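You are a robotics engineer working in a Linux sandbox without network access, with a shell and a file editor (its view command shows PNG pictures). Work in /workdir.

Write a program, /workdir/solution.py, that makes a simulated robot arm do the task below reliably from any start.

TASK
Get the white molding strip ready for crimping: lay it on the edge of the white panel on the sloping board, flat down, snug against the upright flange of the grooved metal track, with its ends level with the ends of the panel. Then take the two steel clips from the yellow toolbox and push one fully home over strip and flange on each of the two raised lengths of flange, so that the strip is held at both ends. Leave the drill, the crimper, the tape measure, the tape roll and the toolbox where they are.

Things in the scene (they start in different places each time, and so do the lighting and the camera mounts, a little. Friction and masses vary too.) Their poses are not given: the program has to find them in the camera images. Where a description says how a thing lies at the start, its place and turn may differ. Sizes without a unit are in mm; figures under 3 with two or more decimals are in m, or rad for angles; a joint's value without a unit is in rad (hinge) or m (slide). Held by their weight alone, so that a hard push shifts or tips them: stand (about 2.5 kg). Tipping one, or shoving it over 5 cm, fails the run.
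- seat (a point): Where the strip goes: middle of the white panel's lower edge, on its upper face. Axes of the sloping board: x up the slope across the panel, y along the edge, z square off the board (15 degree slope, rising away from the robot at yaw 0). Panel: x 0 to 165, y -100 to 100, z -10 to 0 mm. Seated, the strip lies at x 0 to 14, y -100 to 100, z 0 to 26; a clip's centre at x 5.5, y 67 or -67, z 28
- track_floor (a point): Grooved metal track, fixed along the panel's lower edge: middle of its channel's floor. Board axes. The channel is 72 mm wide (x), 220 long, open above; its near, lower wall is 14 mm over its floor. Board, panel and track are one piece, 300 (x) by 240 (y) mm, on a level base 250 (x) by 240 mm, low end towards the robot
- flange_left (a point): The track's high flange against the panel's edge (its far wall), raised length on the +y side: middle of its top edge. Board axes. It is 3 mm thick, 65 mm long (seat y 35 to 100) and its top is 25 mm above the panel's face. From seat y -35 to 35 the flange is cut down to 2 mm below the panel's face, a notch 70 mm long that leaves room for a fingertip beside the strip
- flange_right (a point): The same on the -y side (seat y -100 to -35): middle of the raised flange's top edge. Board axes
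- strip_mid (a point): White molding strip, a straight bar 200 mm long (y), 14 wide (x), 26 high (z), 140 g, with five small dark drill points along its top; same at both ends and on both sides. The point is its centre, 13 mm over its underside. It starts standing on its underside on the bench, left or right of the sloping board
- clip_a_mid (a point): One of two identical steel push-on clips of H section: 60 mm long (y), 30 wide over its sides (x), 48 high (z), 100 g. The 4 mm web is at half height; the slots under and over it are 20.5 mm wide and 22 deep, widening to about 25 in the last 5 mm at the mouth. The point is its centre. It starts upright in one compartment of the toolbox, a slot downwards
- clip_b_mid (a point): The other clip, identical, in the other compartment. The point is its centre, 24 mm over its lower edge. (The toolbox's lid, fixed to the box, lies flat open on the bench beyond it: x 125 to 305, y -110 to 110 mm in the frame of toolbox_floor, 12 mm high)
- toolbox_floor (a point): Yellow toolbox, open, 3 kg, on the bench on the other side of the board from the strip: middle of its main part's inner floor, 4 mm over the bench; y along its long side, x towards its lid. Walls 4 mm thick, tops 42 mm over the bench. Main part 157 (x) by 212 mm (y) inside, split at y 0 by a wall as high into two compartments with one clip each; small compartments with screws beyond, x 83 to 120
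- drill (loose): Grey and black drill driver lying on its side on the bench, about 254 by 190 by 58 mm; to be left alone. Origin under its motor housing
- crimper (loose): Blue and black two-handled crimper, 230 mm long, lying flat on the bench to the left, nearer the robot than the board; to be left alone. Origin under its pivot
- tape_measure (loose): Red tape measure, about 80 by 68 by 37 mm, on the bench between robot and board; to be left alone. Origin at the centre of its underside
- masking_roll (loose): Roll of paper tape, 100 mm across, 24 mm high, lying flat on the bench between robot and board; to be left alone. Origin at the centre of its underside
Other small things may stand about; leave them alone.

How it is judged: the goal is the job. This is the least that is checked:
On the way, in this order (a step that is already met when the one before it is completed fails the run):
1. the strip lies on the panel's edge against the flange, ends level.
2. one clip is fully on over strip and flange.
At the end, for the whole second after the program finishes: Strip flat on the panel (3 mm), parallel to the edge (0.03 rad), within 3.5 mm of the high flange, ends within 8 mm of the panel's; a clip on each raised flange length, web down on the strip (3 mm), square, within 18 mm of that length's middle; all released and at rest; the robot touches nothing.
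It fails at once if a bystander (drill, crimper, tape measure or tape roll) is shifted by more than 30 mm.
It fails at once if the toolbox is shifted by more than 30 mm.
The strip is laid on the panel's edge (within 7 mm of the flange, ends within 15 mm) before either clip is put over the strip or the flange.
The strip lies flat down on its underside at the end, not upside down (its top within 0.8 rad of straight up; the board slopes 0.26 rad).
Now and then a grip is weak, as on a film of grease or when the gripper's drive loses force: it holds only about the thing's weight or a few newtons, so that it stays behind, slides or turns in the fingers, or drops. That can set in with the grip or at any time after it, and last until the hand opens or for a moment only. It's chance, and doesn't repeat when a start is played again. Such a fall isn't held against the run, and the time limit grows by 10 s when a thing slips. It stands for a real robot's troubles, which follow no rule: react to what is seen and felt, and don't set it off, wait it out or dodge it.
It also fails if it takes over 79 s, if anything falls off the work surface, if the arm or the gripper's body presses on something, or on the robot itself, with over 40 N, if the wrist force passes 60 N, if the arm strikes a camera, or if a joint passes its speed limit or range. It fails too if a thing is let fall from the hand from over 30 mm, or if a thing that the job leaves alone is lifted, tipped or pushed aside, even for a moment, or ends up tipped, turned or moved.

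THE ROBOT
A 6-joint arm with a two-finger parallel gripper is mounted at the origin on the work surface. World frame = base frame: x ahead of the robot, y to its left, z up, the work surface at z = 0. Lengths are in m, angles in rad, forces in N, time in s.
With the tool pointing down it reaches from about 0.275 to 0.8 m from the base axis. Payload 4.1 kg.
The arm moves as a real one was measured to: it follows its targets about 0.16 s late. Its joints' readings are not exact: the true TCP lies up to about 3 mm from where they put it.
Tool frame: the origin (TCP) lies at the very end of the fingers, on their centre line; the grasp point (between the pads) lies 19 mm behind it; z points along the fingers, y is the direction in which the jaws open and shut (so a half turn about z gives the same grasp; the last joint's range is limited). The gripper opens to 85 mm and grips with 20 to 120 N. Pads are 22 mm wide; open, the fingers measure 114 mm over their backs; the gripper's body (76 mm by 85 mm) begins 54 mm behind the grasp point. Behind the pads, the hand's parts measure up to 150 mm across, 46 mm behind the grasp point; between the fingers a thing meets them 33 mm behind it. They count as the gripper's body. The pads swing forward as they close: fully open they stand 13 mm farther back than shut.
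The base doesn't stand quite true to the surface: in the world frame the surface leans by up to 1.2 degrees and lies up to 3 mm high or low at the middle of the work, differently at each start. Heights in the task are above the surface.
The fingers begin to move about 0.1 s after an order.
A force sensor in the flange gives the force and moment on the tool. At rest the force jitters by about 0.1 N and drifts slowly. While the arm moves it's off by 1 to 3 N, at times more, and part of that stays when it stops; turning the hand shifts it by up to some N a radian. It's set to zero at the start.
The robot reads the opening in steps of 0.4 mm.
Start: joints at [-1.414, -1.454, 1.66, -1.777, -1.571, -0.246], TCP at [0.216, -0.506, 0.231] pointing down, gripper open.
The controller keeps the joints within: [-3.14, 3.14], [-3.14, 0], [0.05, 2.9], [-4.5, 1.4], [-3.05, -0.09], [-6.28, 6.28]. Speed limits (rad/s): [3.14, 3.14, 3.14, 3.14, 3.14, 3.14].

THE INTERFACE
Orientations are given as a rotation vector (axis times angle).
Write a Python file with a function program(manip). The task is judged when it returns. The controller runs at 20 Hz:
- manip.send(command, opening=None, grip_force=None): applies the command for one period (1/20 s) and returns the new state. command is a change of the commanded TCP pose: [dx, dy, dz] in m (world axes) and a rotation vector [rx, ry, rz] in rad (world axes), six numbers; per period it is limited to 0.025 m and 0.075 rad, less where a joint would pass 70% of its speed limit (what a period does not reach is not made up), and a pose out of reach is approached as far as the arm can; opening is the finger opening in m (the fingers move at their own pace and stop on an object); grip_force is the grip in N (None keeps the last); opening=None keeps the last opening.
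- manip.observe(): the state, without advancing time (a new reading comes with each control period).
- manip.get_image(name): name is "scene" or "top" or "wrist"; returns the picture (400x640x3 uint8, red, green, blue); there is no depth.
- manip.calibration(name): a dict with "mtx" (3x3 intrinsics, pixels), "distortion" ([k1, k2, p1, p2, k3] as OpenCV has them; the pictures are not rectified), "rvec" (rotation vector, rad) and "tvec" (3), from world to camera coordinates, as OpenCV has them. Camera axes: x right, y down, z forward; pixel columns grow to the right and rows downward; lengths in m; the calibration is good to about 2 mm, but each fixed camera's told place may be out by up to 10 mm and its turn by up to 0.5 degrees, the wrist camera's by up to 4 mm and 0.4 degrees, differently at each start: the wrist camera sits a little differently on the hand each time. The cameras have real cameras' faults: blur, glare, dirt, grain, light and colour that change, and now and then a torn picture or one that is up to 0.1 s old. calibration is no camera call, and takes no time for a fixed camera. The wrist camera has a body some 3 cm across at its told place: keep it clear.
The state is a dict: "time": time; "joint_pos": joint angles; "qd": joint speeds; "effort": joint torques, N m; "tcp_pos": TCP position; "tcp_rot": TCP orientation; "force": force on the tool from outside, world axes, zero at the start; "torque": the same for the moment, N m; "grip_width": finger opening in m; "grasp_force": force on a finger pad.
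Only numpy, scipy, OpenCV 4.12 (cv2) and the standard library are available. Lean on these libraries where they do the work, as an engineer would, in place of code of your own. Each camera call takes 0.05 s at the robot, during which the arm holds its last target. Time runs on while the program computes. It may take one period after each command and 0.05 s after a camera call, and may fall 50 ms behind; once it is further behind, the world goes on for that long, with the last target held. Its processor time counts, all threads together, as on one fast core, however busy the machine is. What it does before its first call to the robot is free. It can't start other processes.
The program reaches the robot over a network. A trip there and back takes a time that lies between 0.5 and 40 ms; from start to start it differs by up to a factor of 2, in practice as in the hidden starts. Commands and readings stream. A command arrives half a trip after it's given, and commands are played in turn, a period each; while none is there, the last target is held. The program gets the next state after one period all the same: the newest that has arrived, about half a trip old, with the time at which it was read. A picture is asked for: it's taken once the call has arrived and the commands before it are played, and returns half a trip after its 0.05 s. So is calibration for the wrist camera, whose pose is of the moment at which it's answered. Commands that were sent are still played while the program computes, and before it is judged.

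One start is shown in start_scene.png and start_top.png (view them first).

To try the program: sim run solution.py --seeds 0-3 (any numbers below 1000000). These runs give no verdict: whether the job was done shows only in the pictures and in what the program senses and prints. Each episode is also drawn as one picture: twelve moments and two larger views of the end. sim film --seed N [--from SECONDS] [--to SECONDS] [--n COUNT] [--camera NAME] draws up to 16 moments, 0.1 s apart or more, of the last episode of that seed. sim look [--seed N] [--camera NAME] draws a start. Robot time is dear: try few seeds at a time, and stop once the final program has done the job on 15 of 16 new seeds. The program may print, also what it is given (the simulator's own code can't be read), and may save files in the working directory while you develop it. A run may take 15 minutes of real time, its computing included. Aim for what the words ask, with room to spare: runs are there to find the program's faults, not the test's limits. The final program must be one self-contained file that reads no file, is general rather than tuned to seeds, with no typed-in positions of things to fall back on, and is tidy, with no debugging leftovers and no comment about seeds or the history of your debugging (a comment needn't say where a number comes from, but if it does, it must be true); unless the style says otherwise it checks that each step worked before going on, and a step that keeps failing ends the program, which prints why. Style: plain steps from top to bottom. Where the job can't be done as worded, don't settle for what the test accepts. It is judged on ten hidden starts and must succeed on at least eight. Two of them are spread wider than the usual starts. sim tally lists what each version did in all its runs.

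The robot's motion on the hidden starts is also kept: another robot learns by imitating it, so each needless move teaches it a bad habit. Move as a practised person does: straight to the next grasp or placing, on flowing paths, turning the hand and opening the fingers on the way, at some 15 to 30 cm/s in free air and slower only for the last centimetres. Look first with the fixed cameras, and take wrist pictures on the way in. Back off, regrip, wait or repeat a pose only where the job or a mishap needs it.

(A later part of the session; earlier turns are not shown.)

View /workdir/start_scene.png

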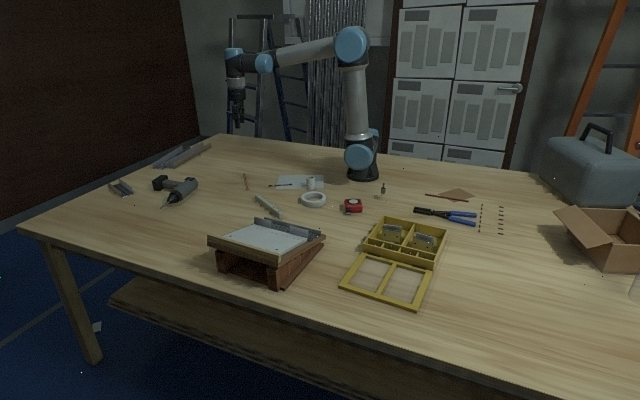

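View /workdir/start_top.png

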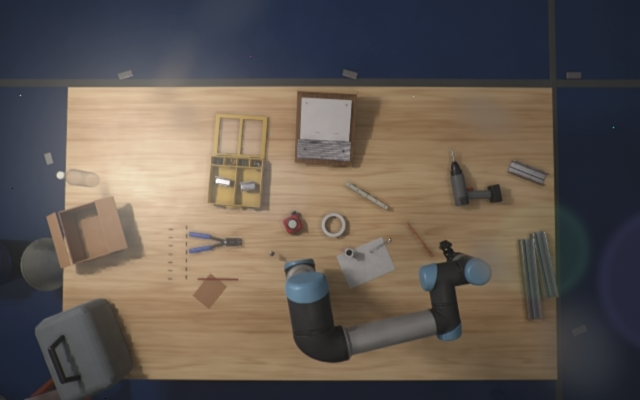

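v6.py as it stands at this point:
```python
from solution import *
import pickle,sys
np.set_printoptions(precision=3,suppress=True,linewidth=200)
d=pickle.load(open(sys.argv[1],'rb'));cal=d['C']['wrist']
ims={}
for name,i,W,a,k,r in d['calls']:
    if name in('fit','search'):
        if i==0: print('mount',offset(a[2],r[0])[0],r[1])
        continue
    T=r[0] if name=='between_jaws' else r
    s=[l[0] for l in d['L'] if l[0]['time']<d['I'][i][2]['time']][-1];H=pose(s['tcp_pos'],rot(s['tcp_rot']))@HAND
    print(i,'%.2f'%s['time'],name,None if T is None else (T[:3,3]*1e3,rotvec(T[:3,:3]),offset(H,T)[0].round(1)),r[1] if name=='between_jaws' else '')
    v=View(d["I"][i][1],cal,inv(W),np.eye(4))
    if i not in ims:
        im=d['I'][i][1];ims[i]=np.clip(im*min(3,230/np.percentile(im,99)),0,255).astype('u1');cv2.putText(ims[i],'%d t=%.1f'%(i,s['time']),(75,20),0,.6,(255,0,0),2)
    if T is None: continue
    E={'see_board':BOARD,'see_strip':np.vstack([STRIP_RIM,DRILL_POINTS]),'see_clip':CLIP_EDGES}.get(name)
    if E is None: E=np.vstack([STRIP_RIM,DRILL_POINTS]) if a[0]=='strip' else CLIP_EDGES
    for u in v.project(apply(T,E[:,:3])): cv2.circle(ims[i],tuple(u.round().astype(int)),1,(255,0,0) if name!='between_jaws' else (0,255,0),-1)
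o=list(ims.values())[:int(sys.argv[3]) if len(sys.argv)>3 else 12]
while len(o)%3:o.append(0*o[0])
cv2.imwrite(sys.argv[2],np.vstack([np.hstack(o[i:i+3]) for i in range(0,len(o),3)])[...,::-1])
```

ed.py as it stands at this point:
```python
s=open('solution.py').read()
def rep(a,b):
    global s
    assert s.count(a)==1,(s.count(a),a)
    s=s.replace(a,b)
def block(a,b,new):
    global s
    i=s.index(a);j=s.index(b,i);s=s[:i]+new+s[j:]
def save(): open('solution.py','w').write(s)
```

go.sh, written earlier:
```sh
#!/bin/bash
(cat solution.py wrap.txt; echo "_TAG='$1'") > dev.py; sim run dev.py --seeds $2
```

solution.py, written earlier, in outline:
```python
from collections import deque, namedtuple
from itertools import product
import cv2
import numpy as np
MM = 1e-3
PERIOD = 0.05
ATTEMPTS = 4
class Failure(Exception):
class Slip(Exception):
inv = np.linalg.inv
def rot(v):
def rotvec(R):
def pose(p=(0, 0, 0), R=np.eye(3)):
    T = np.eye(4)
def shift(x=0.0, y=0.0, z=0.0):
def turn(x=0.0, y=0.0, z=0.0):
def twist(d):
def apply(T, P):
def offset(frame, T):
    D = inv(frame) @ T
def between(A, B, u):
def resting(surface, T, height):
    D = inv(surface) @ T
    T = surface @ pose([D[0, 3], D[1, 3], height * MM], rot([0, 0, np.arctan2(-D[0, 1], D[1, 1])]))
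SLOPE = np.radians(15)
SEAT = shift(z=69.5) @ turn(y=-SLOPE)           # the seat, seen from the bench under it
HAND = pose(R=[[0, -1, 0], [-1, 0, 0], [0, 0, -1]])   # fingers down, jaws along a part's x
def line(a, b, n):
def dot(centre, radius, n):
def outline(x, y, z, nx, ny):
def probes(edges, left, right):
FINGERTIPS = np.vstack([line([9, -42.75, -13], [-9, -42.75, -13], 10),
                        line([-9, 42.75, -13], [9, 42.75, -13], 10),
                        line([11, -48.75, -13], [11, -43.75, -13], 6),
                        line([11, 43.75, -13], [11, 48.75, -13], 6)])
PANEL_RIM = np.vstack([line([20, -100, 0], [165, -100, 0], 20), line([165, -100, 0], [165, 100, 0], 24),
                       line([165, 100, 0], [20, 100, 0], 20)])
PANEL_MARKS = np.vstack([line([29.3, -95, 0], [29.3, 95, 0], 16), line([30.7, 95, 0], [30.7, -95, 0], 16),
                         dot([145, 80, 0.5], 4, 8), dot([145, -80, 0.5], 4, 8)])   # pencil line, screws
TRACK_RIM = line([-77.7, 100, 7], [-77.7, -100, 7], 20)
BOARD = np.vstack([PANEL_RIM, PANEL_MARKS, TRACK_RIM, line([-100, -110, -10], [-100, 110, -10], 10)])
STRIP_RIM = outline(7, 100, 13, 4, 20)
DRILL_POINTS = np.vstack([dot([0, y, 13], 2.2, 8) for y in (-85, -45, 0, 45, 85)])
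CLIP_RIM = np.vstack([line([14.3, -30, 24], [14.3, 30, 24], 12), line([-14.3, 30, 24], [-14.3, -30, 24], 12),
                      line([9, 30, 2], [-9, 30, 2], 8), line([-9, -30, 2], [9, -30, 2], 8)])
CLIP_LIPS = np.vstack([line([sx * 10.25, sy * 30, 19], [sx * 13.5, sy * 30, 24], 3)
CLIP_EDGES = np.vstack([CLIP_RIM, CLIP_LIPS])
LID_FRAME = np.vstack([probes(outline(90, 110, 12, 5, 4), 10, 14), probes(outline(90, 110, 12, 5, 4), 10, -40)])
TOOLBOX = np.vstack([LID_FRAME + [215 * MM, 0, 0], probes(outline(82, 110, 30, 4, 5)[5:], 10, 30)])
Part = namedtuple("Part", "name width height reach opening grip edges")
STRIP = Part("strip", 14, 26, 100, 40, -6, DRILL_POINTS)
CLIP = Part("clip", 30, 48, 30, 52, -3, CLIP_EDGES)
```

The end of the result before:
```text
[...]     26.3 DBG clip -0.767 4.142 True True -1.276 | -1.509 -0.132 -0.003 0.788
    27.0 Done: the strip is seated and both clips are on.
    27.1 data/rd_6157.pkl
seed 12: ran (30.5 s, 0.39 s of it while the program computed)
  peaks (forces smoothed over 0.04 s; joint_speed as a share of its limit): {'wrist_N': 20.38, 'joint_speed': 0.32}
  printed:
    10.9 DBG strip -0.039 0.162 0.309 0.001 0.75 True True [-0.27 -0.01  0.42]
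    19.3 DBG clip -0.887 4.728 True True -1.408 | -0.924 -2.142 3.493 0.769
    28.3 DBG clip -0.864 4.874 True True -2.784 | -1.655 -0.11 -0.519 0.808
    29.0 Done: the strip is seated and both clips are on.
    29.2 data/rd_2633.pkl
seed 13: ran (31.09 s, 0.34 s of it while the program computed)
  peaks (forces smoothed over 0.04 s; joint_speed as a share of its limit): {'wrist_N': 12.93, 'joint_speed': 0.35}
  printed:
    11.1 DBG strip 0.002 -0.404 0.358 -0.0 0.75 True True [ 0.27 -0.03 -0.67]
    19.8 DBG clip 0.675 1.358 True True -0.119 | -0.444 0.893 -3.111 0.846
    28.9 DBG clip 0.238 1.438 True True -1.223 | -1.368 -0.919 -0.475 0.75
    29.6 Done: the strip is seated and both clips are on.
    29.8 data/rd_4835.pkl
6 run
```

```bash
cd /workdir; cat > t8.py <<'E'
from solution import *
import pickle,glob,time
np.set_printoptions(precision=1,suppress=True,linewidth=200)
dep={'4111':[-1.2,-1.25],'7284':[-4.3,-7.6],'7830':[-2,-3.1],'6157':[-1.5,-1.3],'2633':[-1.4,-2.8],'4835':[-.1,-1.2]}
for k,dd in dep.items():
    d=pickle.load(open('data/rd_%s.pkl'%k,'rb'));cal=d['C']['wrist']
    for c,de in zip([c for c in d['calls'] if c[0]=='see_clip'],dd):
        v=View(d['I'][c[1]][1],cal,inv(c[2]),np.eye(4));T=c[-1]@shift(z=-de)
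        print(k,de,np.array([offset(T,fit(v,col,E,c[-1],[5,5,sz],[.003,.003,.1],signed=sg)[0])[0][2] for col,E,sg in(('steel',CLIP_RIM,True),('blue',CLIP_RIM,True),('blue',CLIP_RIM[24:],True),('blue',CLIP_EDGES,False)) for sz in (2,10)]))
E
python3 t8.py; python3 v6.py data/rd_4111.pkl a.png 3 | head -5
python3 - <<'E'
w=open('/workdir/wrap.txt').read()
w=w.replace("        r=s.m.send(c,","""        st=s.m.observe();g=st['grasp_force']>10
        if g and not s.g: s.n+=1;s.t0=st['time']
        s.g=g
        if _F and s.n==_F[0] and not s.done and g and st['time']>s.t0+_F[1]: s.done=st['time'];s.w=st['grip_width'];print('INJECT',st['tcp_pos'])
        if s.done and st['time']<s.done+.2: opening=s.w+.004
        r=s.m.send(c,""").replace("s.m=m;","s.m=m;s.g=0;s.n=0;s.done=0;")
open('/workdir/wrap.txt','w').write(w)
E
sed -i "s/echo \"_TAG='\$1'\"/echo \"_TAG='\$1';_F=\${3:-None}\"/" go.sh; cat go.sh; ./go.sh e 11 "(2,1.2)"
```

```text
4111 -1.2 [-1.8 -1.9  2.3  3.8  2.1  4.1  2.3  3.8]
4111 -1.25 [-1.  -0.8  2.3  4.1  2.4  4.6  1.6  3.6]
7284 -4.3 [-3.7 -3.1 -0.9  0.7 -1.   1.  -0.5  1. ]
7284 -7.6 [-6.1 -5.3 -3.1 -0.7 -3.4 -0.1 -3.1 -0.8]
7830 -2 [0.4 1.9 2.2 4.6 1.8 5.2 3.  5.1]
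7830 -3.1 [-2.6 -2.1  0.1  1.4 -0.5  0.9  0.2  1.2]
6157 -1.5 [-2.3 -2.7  1.2  2.5  0.7  2.4  1.3  3.1]
6157 -1.3 [-0.9 -0.3  2.2  4.5  0.8  4.3  2.4  5.1]
2633 -1.4 [0.4 1.2 3.9 5.6 2.7 5.4 3.7 5.2]
2633 -2.8 [-3.1 -2.9  3.5  6.   1.6  4.5  3.4  5.7]
4835 -0.1 [ 1.9 13.6  4.9  7.   3.2  5.4  4.5  7.1]
4835 -1.2 [0.4 1.5 3.3 5.2 2.2 4.  3.2 4.9]
mount [-2.036 -2.416 -1.337] 1.0
3 2.35 see_strip (array([ 436.812, -372.688,   13.26 ]), array([ 0.001, -0.   , -0.28 ]), array([ -1.2,   1.2, -99. ])) 
4 6.27 see_board (array([616.628, -19.825,  66.533]), array([ 0.01 , -0.252,  0.093]), array([-15.2,   2.1, -72.7])) 
4 6.27 between_jaws (array([612.801, -22.509, 140.64 ]), array([ 0.013, -0.26 ,  0.095]), array([-0.1, -0.2, -0.1])) 0.78125
5 9.53 see_board (array([616.996, -19.56 ,  66.347]), array([ 0.009, -0.252,  0.092]), array([ -7.3,   0.1, -14. ])) 
#!/bin/bash
(cat solution.py wrap.txt; echo "_TAG='$1';_F=${3:-None}") > dev.py; sim run dev.py --seeds $2
seed 11: ran (29.42 s, 1.57 s of it while the program computed)
  peaks (forces smoothed over 0.04 s; joint_speed as a share of its limit): {'wrist_N': 23.15, 'joint_speed': 0.32}
  printed:
    9.4 DBG strip -0.171 -0.082 0.498 0.0 0.75 True True [-0.16 -0.01  0.59]
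    13.9 INJECT [0.44 0.23 0.14]
    14.3 Trying again: the clip slipped out of the fingers.
    21.6 Trying again: the fingers did not close on the clip.
    28.0 Stopped: the clip is not seen standing upright.
    28.1 data/re_6157.pkl
seed 11 drawn, picture: /workdir/pics/film_37_11.png
1 run
```

```bash
cd /workdir; python3 v6.py data/re_6157.pkl a.png 15 | tail -22; sim tally | tail -4
```

View /workdir/a.png

```text
4 6.79 between_jaws (array([520.763,  44.462, 145.846]), array([-0.02 , -0.26 , -0.149]), array([ 0.2, -0.1,  7. ])) 0.75
5 9.31 see_board (array([539.024,  42.408,  65.58 ]), array([-0.027, -0.264, -0.147]), array([-6.6,  0. , -6.7])) 
5 9.31 between_jaws (array([542.045,  41.985,  80.396]), array([-0.028, -0.264, -0.146]), array([ 0.2, -0.1,  6.8])) 0.75
6 11.32 see_clip (array([406.218, 331.646,  21.494]), array([-0.01 , -0.001,  0.357]), array([ 10.6,  -0.6, -84.2])) 
7 15.58 see_clip None 
7 15.58 see_clip None 
7 15.58 see_clip None 
8 16.68 see_clip None 
8 16.68 see_clip None 
8 16.68 see_clip None 
9 17.75 see_clip (array([525.405, 116.244,  82.156]), array([-0.029, -0.264, -0.145]), array([  38.4,   -8.8, -186.5])) 
10 22.97 see_clip None 
10 22.97 see_clip (array([607.883, 199.599, 101.748]), array([ 0.15 , -0.248, -1.434]), array([ 72.2,  94.4, -82. ])) 
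11 25.54 see_clip None 
11 25.54 see_clip None 
11 25.54 see_clip None 
12 26.56 see_clip None 
12 26.56 see_clip None 
12 26.56 see_clip None 
13 27.72 see_clip None 
13 27.72 see_clip None 
13 27.72 see_clip None 
version 5, dev.py: 6 runs, on seeds 4-9; peak wrist force 36 N, highest fall 0 mm, largest shift of a thing to be left alone 0 mm
version 6, dev.py: 6 runs, on seeds 8-13; peak wrist force 22 N, highest fall 0 mm, largest shift of a thing to be left alone 0 mm
version 7, dev.py: 1 runs, on seeds 11; peak wrist force 23 N, highest fall 59 mm, largest shift of a thing to be left alone 0 mm
The program as it stands hasn't run.
```

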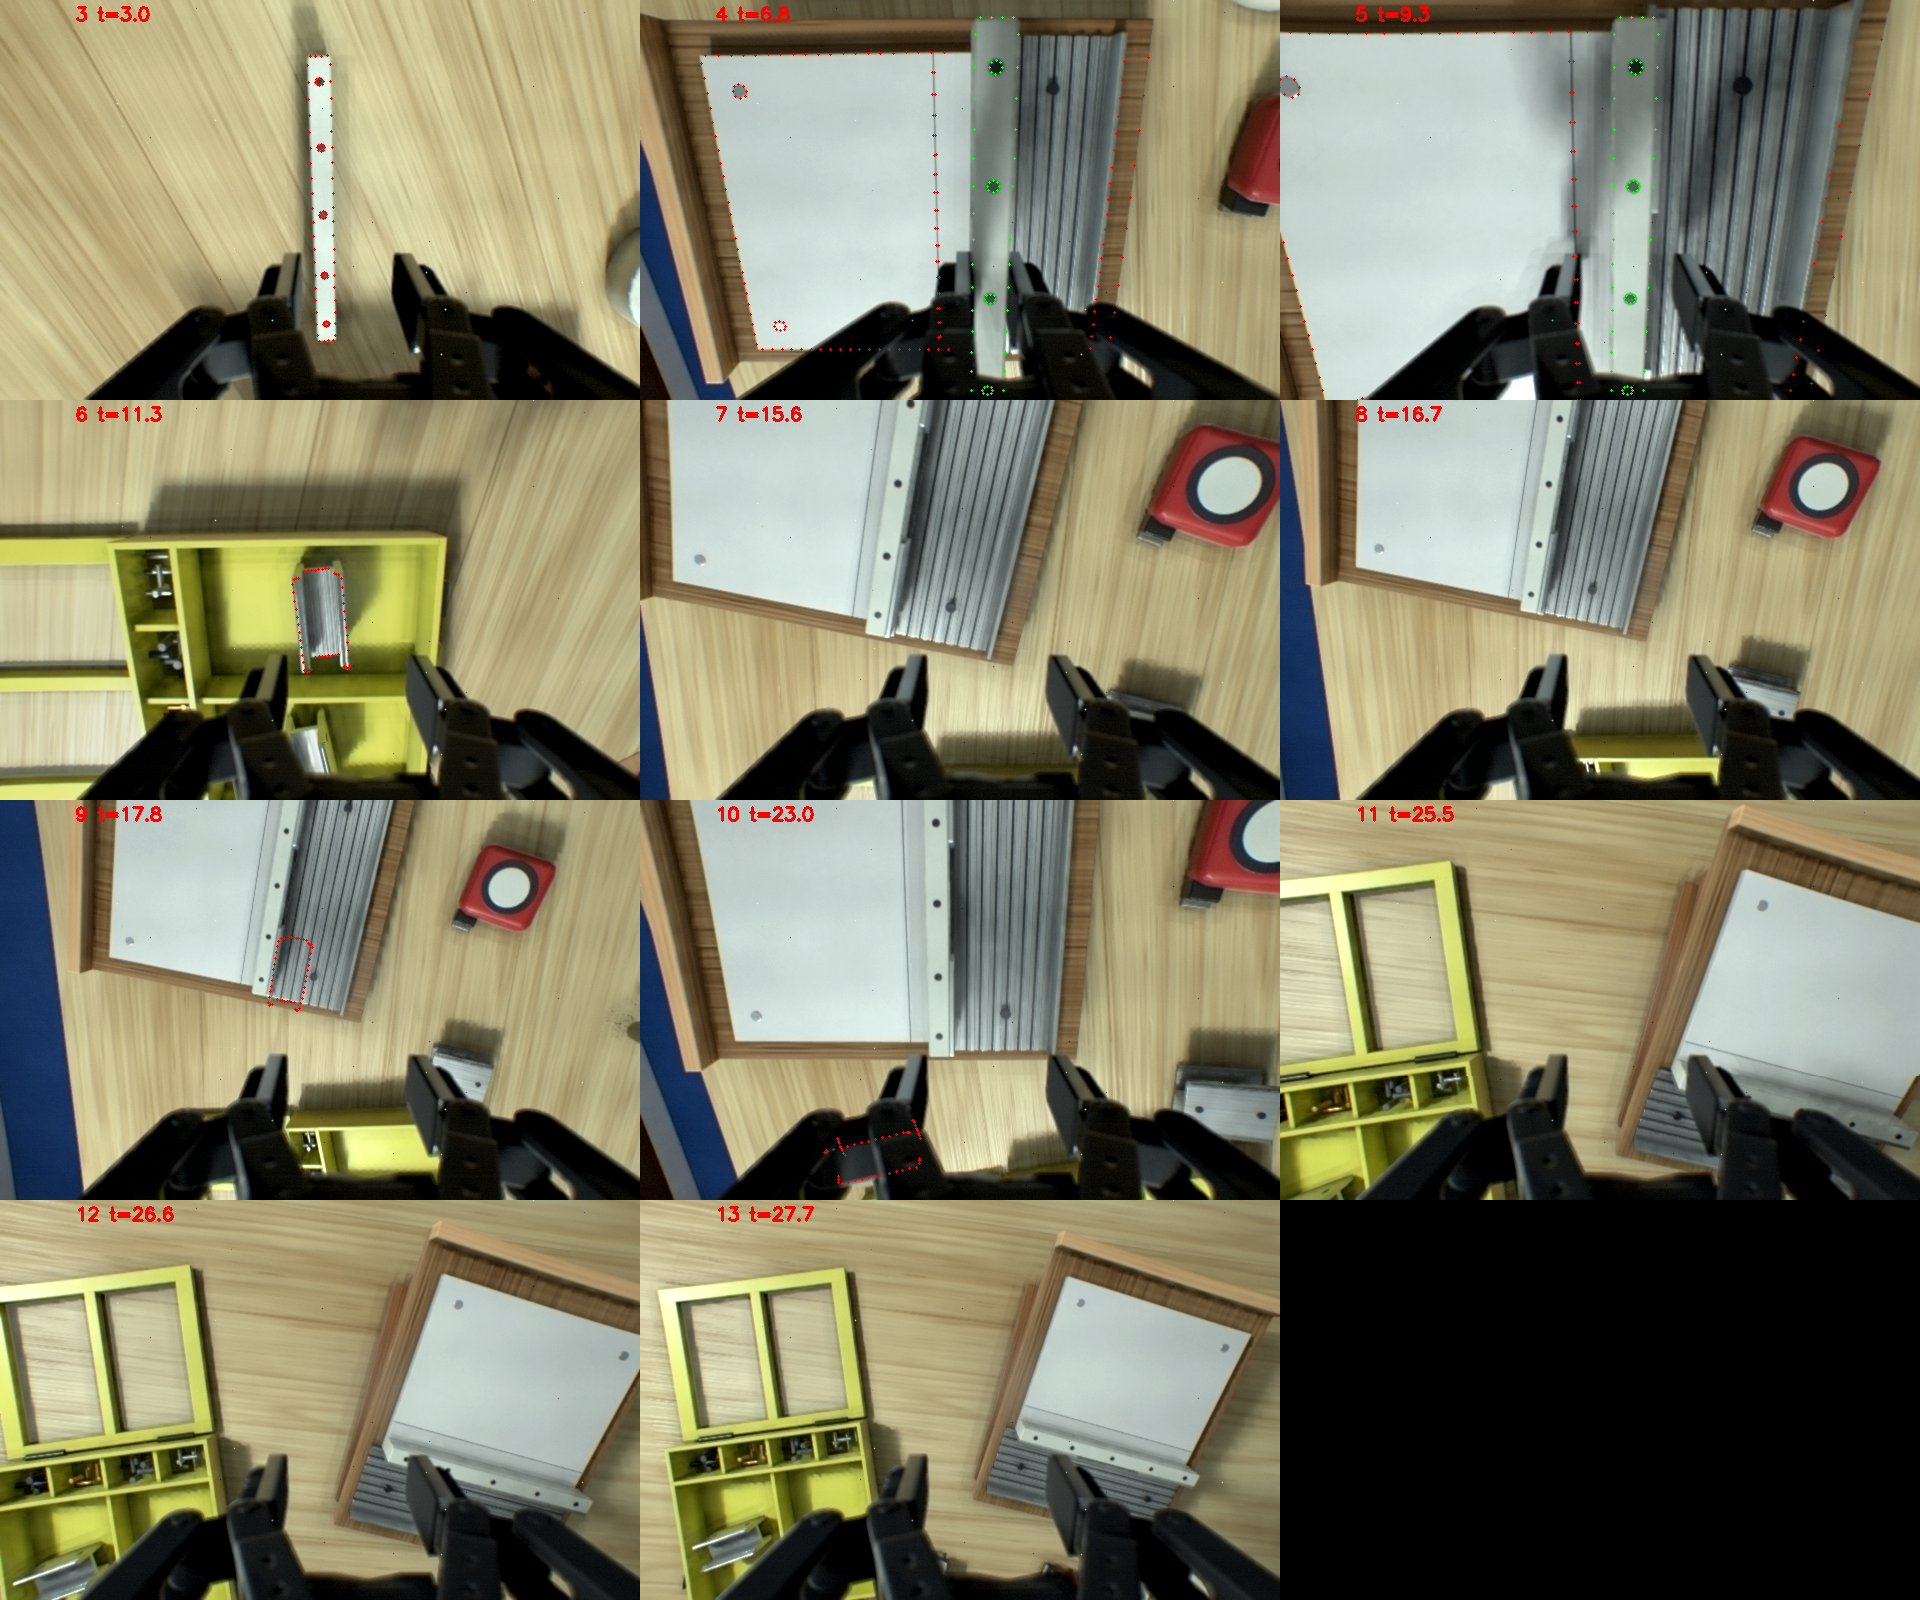

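```bash
cd /workdir; cat > t9.py <<'E'
from solution import *
import pickle,glob,time
np.set_printoptions(precision=1,suppress=True,linewidth=200)
d=pickle.load(open('data/re_6157.pkl','rb'));c=[c for c in d['calls'] if c[1]==10][0]
v=View(d['I'][10][1],d['C']['wrist'],inv(c[2]),np.eye(4))
X,Y=np.meshgrid(np.arange(330,450,.15),np.arange(170,290,.15),indexing='ij')
cv2.imwrite('a.png',cv2.remap(d['I'][10][1],v.project(np.dstack([X,Y,0*X+25])*MM).astype('f4'),None,cv2.INTER_CUBIC)[...,::-1])
for f in sorted(glob.glob('data/rd*')):
    d=pickle.load(open(f,'rb'));P=np.cumsum([l[1][:3] for l in d['L']],0)+d['I'][0][2]['tcp_pos'];ts=np.array([l[0]['time'] for l in d['L']])
    out=[]
    for n,im,s in d['I'][3:]:
        k=(ts<s['time']).sum()-1;out.append(np.linalg.norm(d['L'][k][0]['tcp_pos']-P[k-3])*1e3)
    print(np.array(out))
E
python3 t9.py
```

View /workdir/a.png

```text
[1.4 1.8 0.  1.4 2.2 0.1 1.4 1.6 0.1]
[1.3 2.1 0.  1.6 2.  0.1 1.6 1.3 0.1]
[1.5 2.5 0.  2.3 1.7 0.1 1.8 1.8 0.1]
[1.2 1.4 0.  1.1 1.6 0.1 1.6 1.1 0.1]
[1.2 1.8 0.  1.6 1.  0.1 1.5 1.5 0. ]
[1.5 1.9 0.  1.9 1.8 0.1 1.4 1.8 0.1]
```

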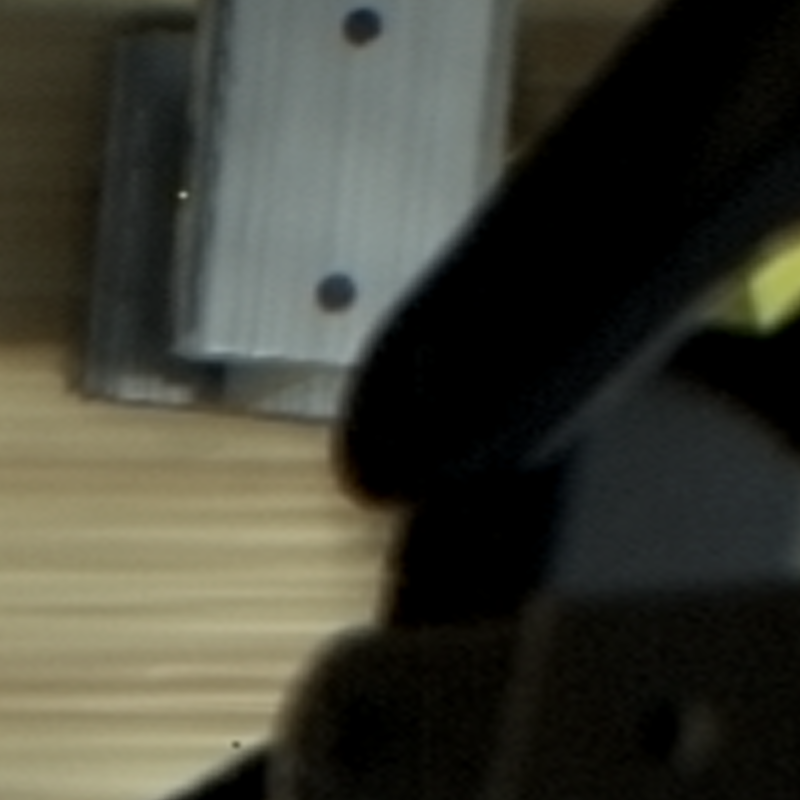

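```bash
cd /workdir; cp solution.py v_d.py; python3 - <<'E'
from ed import *
block("STRIP_RIM = ","# ---------------------------------------------------------------------------- vision",'''STRIP_RIM = outline(7, 100, 13, 4, 20)
DRILL_POINTS = np.vstack([dot([0, y, 13], 2.2, 8) for y in (-85, -45, 0, 45, 85)])

CLIP_WALLS = [line([14.3, -30, 24], [14.3, 30, 24], 12), line([-14.3, 30, 24], [-14.3, -30, 24], 12)]
CLIP_WEB_ENDS = [line([9, 30, 2], [-9, 30, 2], 8), line([-9, -30, 2], [9, -30, 2], 8)]
CLIP_LIPS = [line([sx * 10.25, sy * 30, 19], [sx * 13.5, sy * 30, 24], 3) for sx, sy in product((1, -1), (1, -1))]

# A clip on its side, with x along its length.
PLATE_SIDES = np.split(outline(30, 24, 15, 8, 8), 4)
PLATE_HOLES = [dot([x, 0, 15], 2.7, 8) for x in (-20, 20)]

# A cue is a set of probe pairs whose contrast in a colour map counts up to `full`.
Cue = namedtuple("Cue", "colour pairs full signed", defaults=[True])


def any_edges(lines):
    """Cues for straight edges that may be lighter on either side."""
    return [Cue("white", probes(edge[::2], 2, 2), 0.25, False) for edge in lines]


# What the fixed cameras look for, in frames on the bench.
LID = outline(90, 110, 12, 5, 4) + [215 * MM, 0, 0, 0, 0, 0]
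FAR_TOOLBOX = [Cue("yellow", np.vstack([probes(LID, 10, 14), probes(LID, 10, -40),
                                        probes(outline(82, 110, 30, 4, 5)[5:], 10, 30)]), 0.12)]
FAR_BOARD = [Cue("pale", apply(SEAT, probes(np.vstack([PANEL_RIM, TRACK_RIM[::2]])[::2], 9, 9)), 0.12)]
FAR_STRIP = [Cue(colour, probes(outline(7, 100, 20, 2, 9), 7, 15), 0.12) for colour in ("pale", "white")]

# width: across the jaws; grip: fingertips' height over the centre; hover: height for the wrist picture
Part = namedtuple("Part", "name width length height opening grip hover edges cues_on_bench cues_on_board")
STRIP = Part("strip", 14, 200, 26, 40, -6, 90, DRILL_POINTS,
             [Cue("white", np.vstack([probes(STRIP_RIM[::2], 3, 4), probes(DRILL_POINTS[::2], 2.5, 2.2)]), 0.25)],
             [Cue("white", probes(DRILL_POINTS[::2], 2.5, 2.2), 0.25)])
CLIP = Part("clip", 30, 60, 48, 52, -3, 75, np.vstack(CLIP_WALLS + CLIP_WEB_ENDS + CLIP_LIPS),
            [Cue("pale", probes(e, 5, 4), 0.35) for e in CLIP_WALLS + [np.vstack(CLIP_WEB_ENDS)]],
            any_edges(CLIP_WALLS + CLIP_WEB_ENDS))
PLATE_CUES = any_edges(PLATE_SIDES) + [Cue("white", probes(hole, 3, 2.7), 0.25) for hole in PLATE_HOLES]
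TOPPLED_CLIP = Part("clip", 60, 48, 30, 74, -8, 90, np.vstack(PLATE_SIDES + PLATE_HOLES), PLATE_CUES, PLATE_CUES)


''')
block("def sweep(","def fit(",'''def sweep(view, cue, frame, xs, ys, yaws):
    """A cue's score, at most 1, for each [yaw, x, y] in the frame's plane."""
    pairs, pitch = cue.pairs, xs[1] - xs[0]
    m = int(np.linalg.norm(pairs[..., :2], axis=-1).max() / pitch) + 2
    X, Y = np.meshgrid(xs[0] + pitch * np.arange(-m, len(xs) + m),
                       ys[0] + pitch * np.arange(-m, len(ys) + m), indexing="ij")
    levels = np.round(pairs[..., 2] / (2 * pitch)).astype(int)
    windows = {}
    for k in np.unique(levels):     # a plan view for each height, in which moving a probe is a shift
        plane = apply(frame, np.dstack([X, Y, np.full_like(X, pairs[..., 2][levels == k].mean())]))
        plan = view.sample(cue.colour, view.project(plane)) / cue.full
        windows[k] = np.lib.stride_tricks.sliding_window_view(plan, (len(xs), len(ys)))
    cells = np.stack([np.round((pairs @ rot([0, 0, a]).T)[..., :2] / pitch).astype(int) + m for a in yaws], -1)
    score = sum(np.clip(windows[level_a][a[0], a[1]] - windows[level_b][b[0], b[1]], -1, 1)
                for (a, b), (level_a, level_b) in zip(cells, levels)) / len(pairs)
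    return score if cue.signed else np.abs(score)


def search(view, cues, guess, reach, swing, allowed=None):
    """The pose within reach (mm) and swing (rad) of a guess that best shows all the cues, and its score."""
    grid = np.arange(-reach, reach + 1, 2) * MM
    step = 2.5 * MM / max(np.abs(cue.pairs[..., :2]).max() for cue in cues)
    yaws = np.arange(-round(swing / step), round(swing / step) + 1) * step
    scores = np.stack([sweep(view, cue, guess, grid, grid, yaws) for cue in cues])
    score = (scores.mean(0) + scores.min(0)) / 2
    if allowed:
        X, Y = np.meshgrid(grid, grid, indexing="ij")
        score *= allowed(apply(guess, np.dstack([X, Y, 0 * X])))
    k, i, j = np.unravel_index(score.argmax(), score.shape)
    return guess @ pose([grid[i], grid[j], 0], rot([0, 0, yaws[k]])), score.max()


''')
block("def clear_of_hand","def see_board",'''def clear_of_hand(view, points):
    """Which points a wrist picture shows beside and beyond the gripper."""
    u, v = np.moveaxis(view.project(points), -1, 0)
    return (np.abs(u - 320) < 320) & (v > 0) & (v < np.maximum(235, 205 + 0.6 * np.abs(u - 345)))


''')
block("def see_board","SLIDES = ",'''def see_board(view, guess, known):
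    """Pose of the seat in a wrist picture, or None. `known`: the guess is from an earlier one."""
    def visible(T):
        return BOARD[clear_of_hand(view, apply(T, BOARD[:, :3]))]

    if known:
        board, quality = fit(view, "blue", visible(guess), guess, 2, [0.002, 0.002, 0.004])
        if quality > 0.7:
            return board
    best, best_quality = None, 0.6
    for height in (0, -6, 6, -12, 12):
        rough, _ = search(view, [Cue("white", probes(PANEL_RIM[::2], 4, 4), 0.3)], guess @ shift(z=height), 34, 0.12)
        board, quality = fit(view, "blue", visible(rough), rough, 6, [0.012, 0.012, 0.05], (12, 8, 5, 3, 3))
        if quality > best_quality:
            best, best_quality = board, quality
        if quality > 0.8:
            break
    return best


def search_part(view, part, guess, reach, swing, allowed):
    """Rough pose and score of a part on the bench or, for a sloping guess, on track, panel or strip."""
    if guess[2, 2] > np.cos(SLOPE / 2):
        return search(view, part.cues_on_bench, guess, reach, swing, allowed)
    return max((search(view, part.cues_on_board, guess @ shift(z=h), reach, swing, allowed) for h in (-5, 2)),
               key=lambda found: found[1])


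def see_part(view, part, guess, allowed):
    """Pose of a part that lies near a guess in a close wrist picture, or None."""
    rough, score = search_part(view, part, guess, 44, 0.15 if part is STRIP else 0.6, allowed)
    print("DBG see", part.name, score)
    if part is STRIP:
        edges = np.vstack([STRIP_RIM, DRILL_POINTS])
        strip, _ = max((fit(view, "blue", edges, rough @ shift(z=h), 8, [0.01, 0.005, 0.05], (12, 8, 5, 3, 3))
                        for h in (-7, 0, 7)), key=lambda found: found[1])
        _, upright = fit(view, "blue", DRILL_POINTS, strip, 0.5, 0.002, (3, 3))
        return strip if upright > 0.6 else None
    if score < 0.45:
        return None
    if part is CLIP and guess[2, 2] > np.cos(SLOPE / 2):
        return fit(view, "steel", np.vstack(CLIP_WALLS + CLIP_WEB_ENDS), rough, [5, 5, 1.5], [0.003, 0.003, 0.2])[0]
    return fit(view, "blue", part.edges, rough, 2, [0.005, 0.005, 0.05], (5, 3, 3), signed=False)[0]


''')
i=s.index if False else None
import ed
t=ed.s
i=t.index("def locate");j=t.index("# ---------------------------------------------------------------------------- robot")
print(t[i:j][:200])
save()
E
grep -n "^def \|^class \|^SLIDES" solution.py
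```

```text
17:class Failure(Exception):
21:class Slip(Exception):
30:def rot(v):
34:def rotvec(R):
38:def pose(p=(0, 0, 0), R=np.eye(3)):
44:def shift(x=0.0, y=0.0, z=0.0):
49:def turn(x=0.0, y=0.0, z=0.0):
53:def twist(d):
57:def apply(T, P):
61:def offset(frame, T):
67:def between(A, B, u):
71:def resting(surface, T, height):
87:def line(a, b, n):
93:def dot(centre, radius, n):
99:def outline(x, y, z, nx, ny):
104:def probes(edges, left, right):
142:class View:
178:def sweep(view, colour, pairs, frame, xs, ys, yaws, full, signed=True):
201:def search(view, colour, pairs, guess, reach, swing, full, heights=(0,), avoid=(), signed=True):
215:def fit(view, colour, edges, guess, place, angle, reaches=(8, 5, 3, 3), signed=True):
247:SLIDES = np.array(list(product([0], np.arange(-15, 16, 1.5), np.arange(-24, 25, 2))))
250:def between_jaws(view, part, guess):
261:def locate(views, name, colours, pairs, xs, ys, yaws):
273:def clear_of_hand(view, edges, T):
279:def see_board(view, guess, known):
297:def see_strip(view, guess, reach, swing, avoid):
308:def see_clip(view, guess, reach, swing, avoid):
331:class Robot:
420:class Scene:
474:def approach(robot, scene, frame, height):
489:def find(robot, scene, part, guess):
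509:def pick(robot, part, found, speed):
516:def place_in_hand(part, view):
526:def press_down(robot, frame, lowest):
532:def lay_strip(robot, scene):
569:def push_clip(robot, scene, station):
598:def install(robot, scene, part, guess, put):
619:def program(manip):
Traceback (most recent call last):
  File "<stdin>", line 82, in <module>
  File "/workdir/ed.py", line 8, in block
    i=s.index(a);j=s.index(b,i);s=s[:i]+new+s[j:]
                   ~~~~~~~^^^^^
ValueError: substring not found
```

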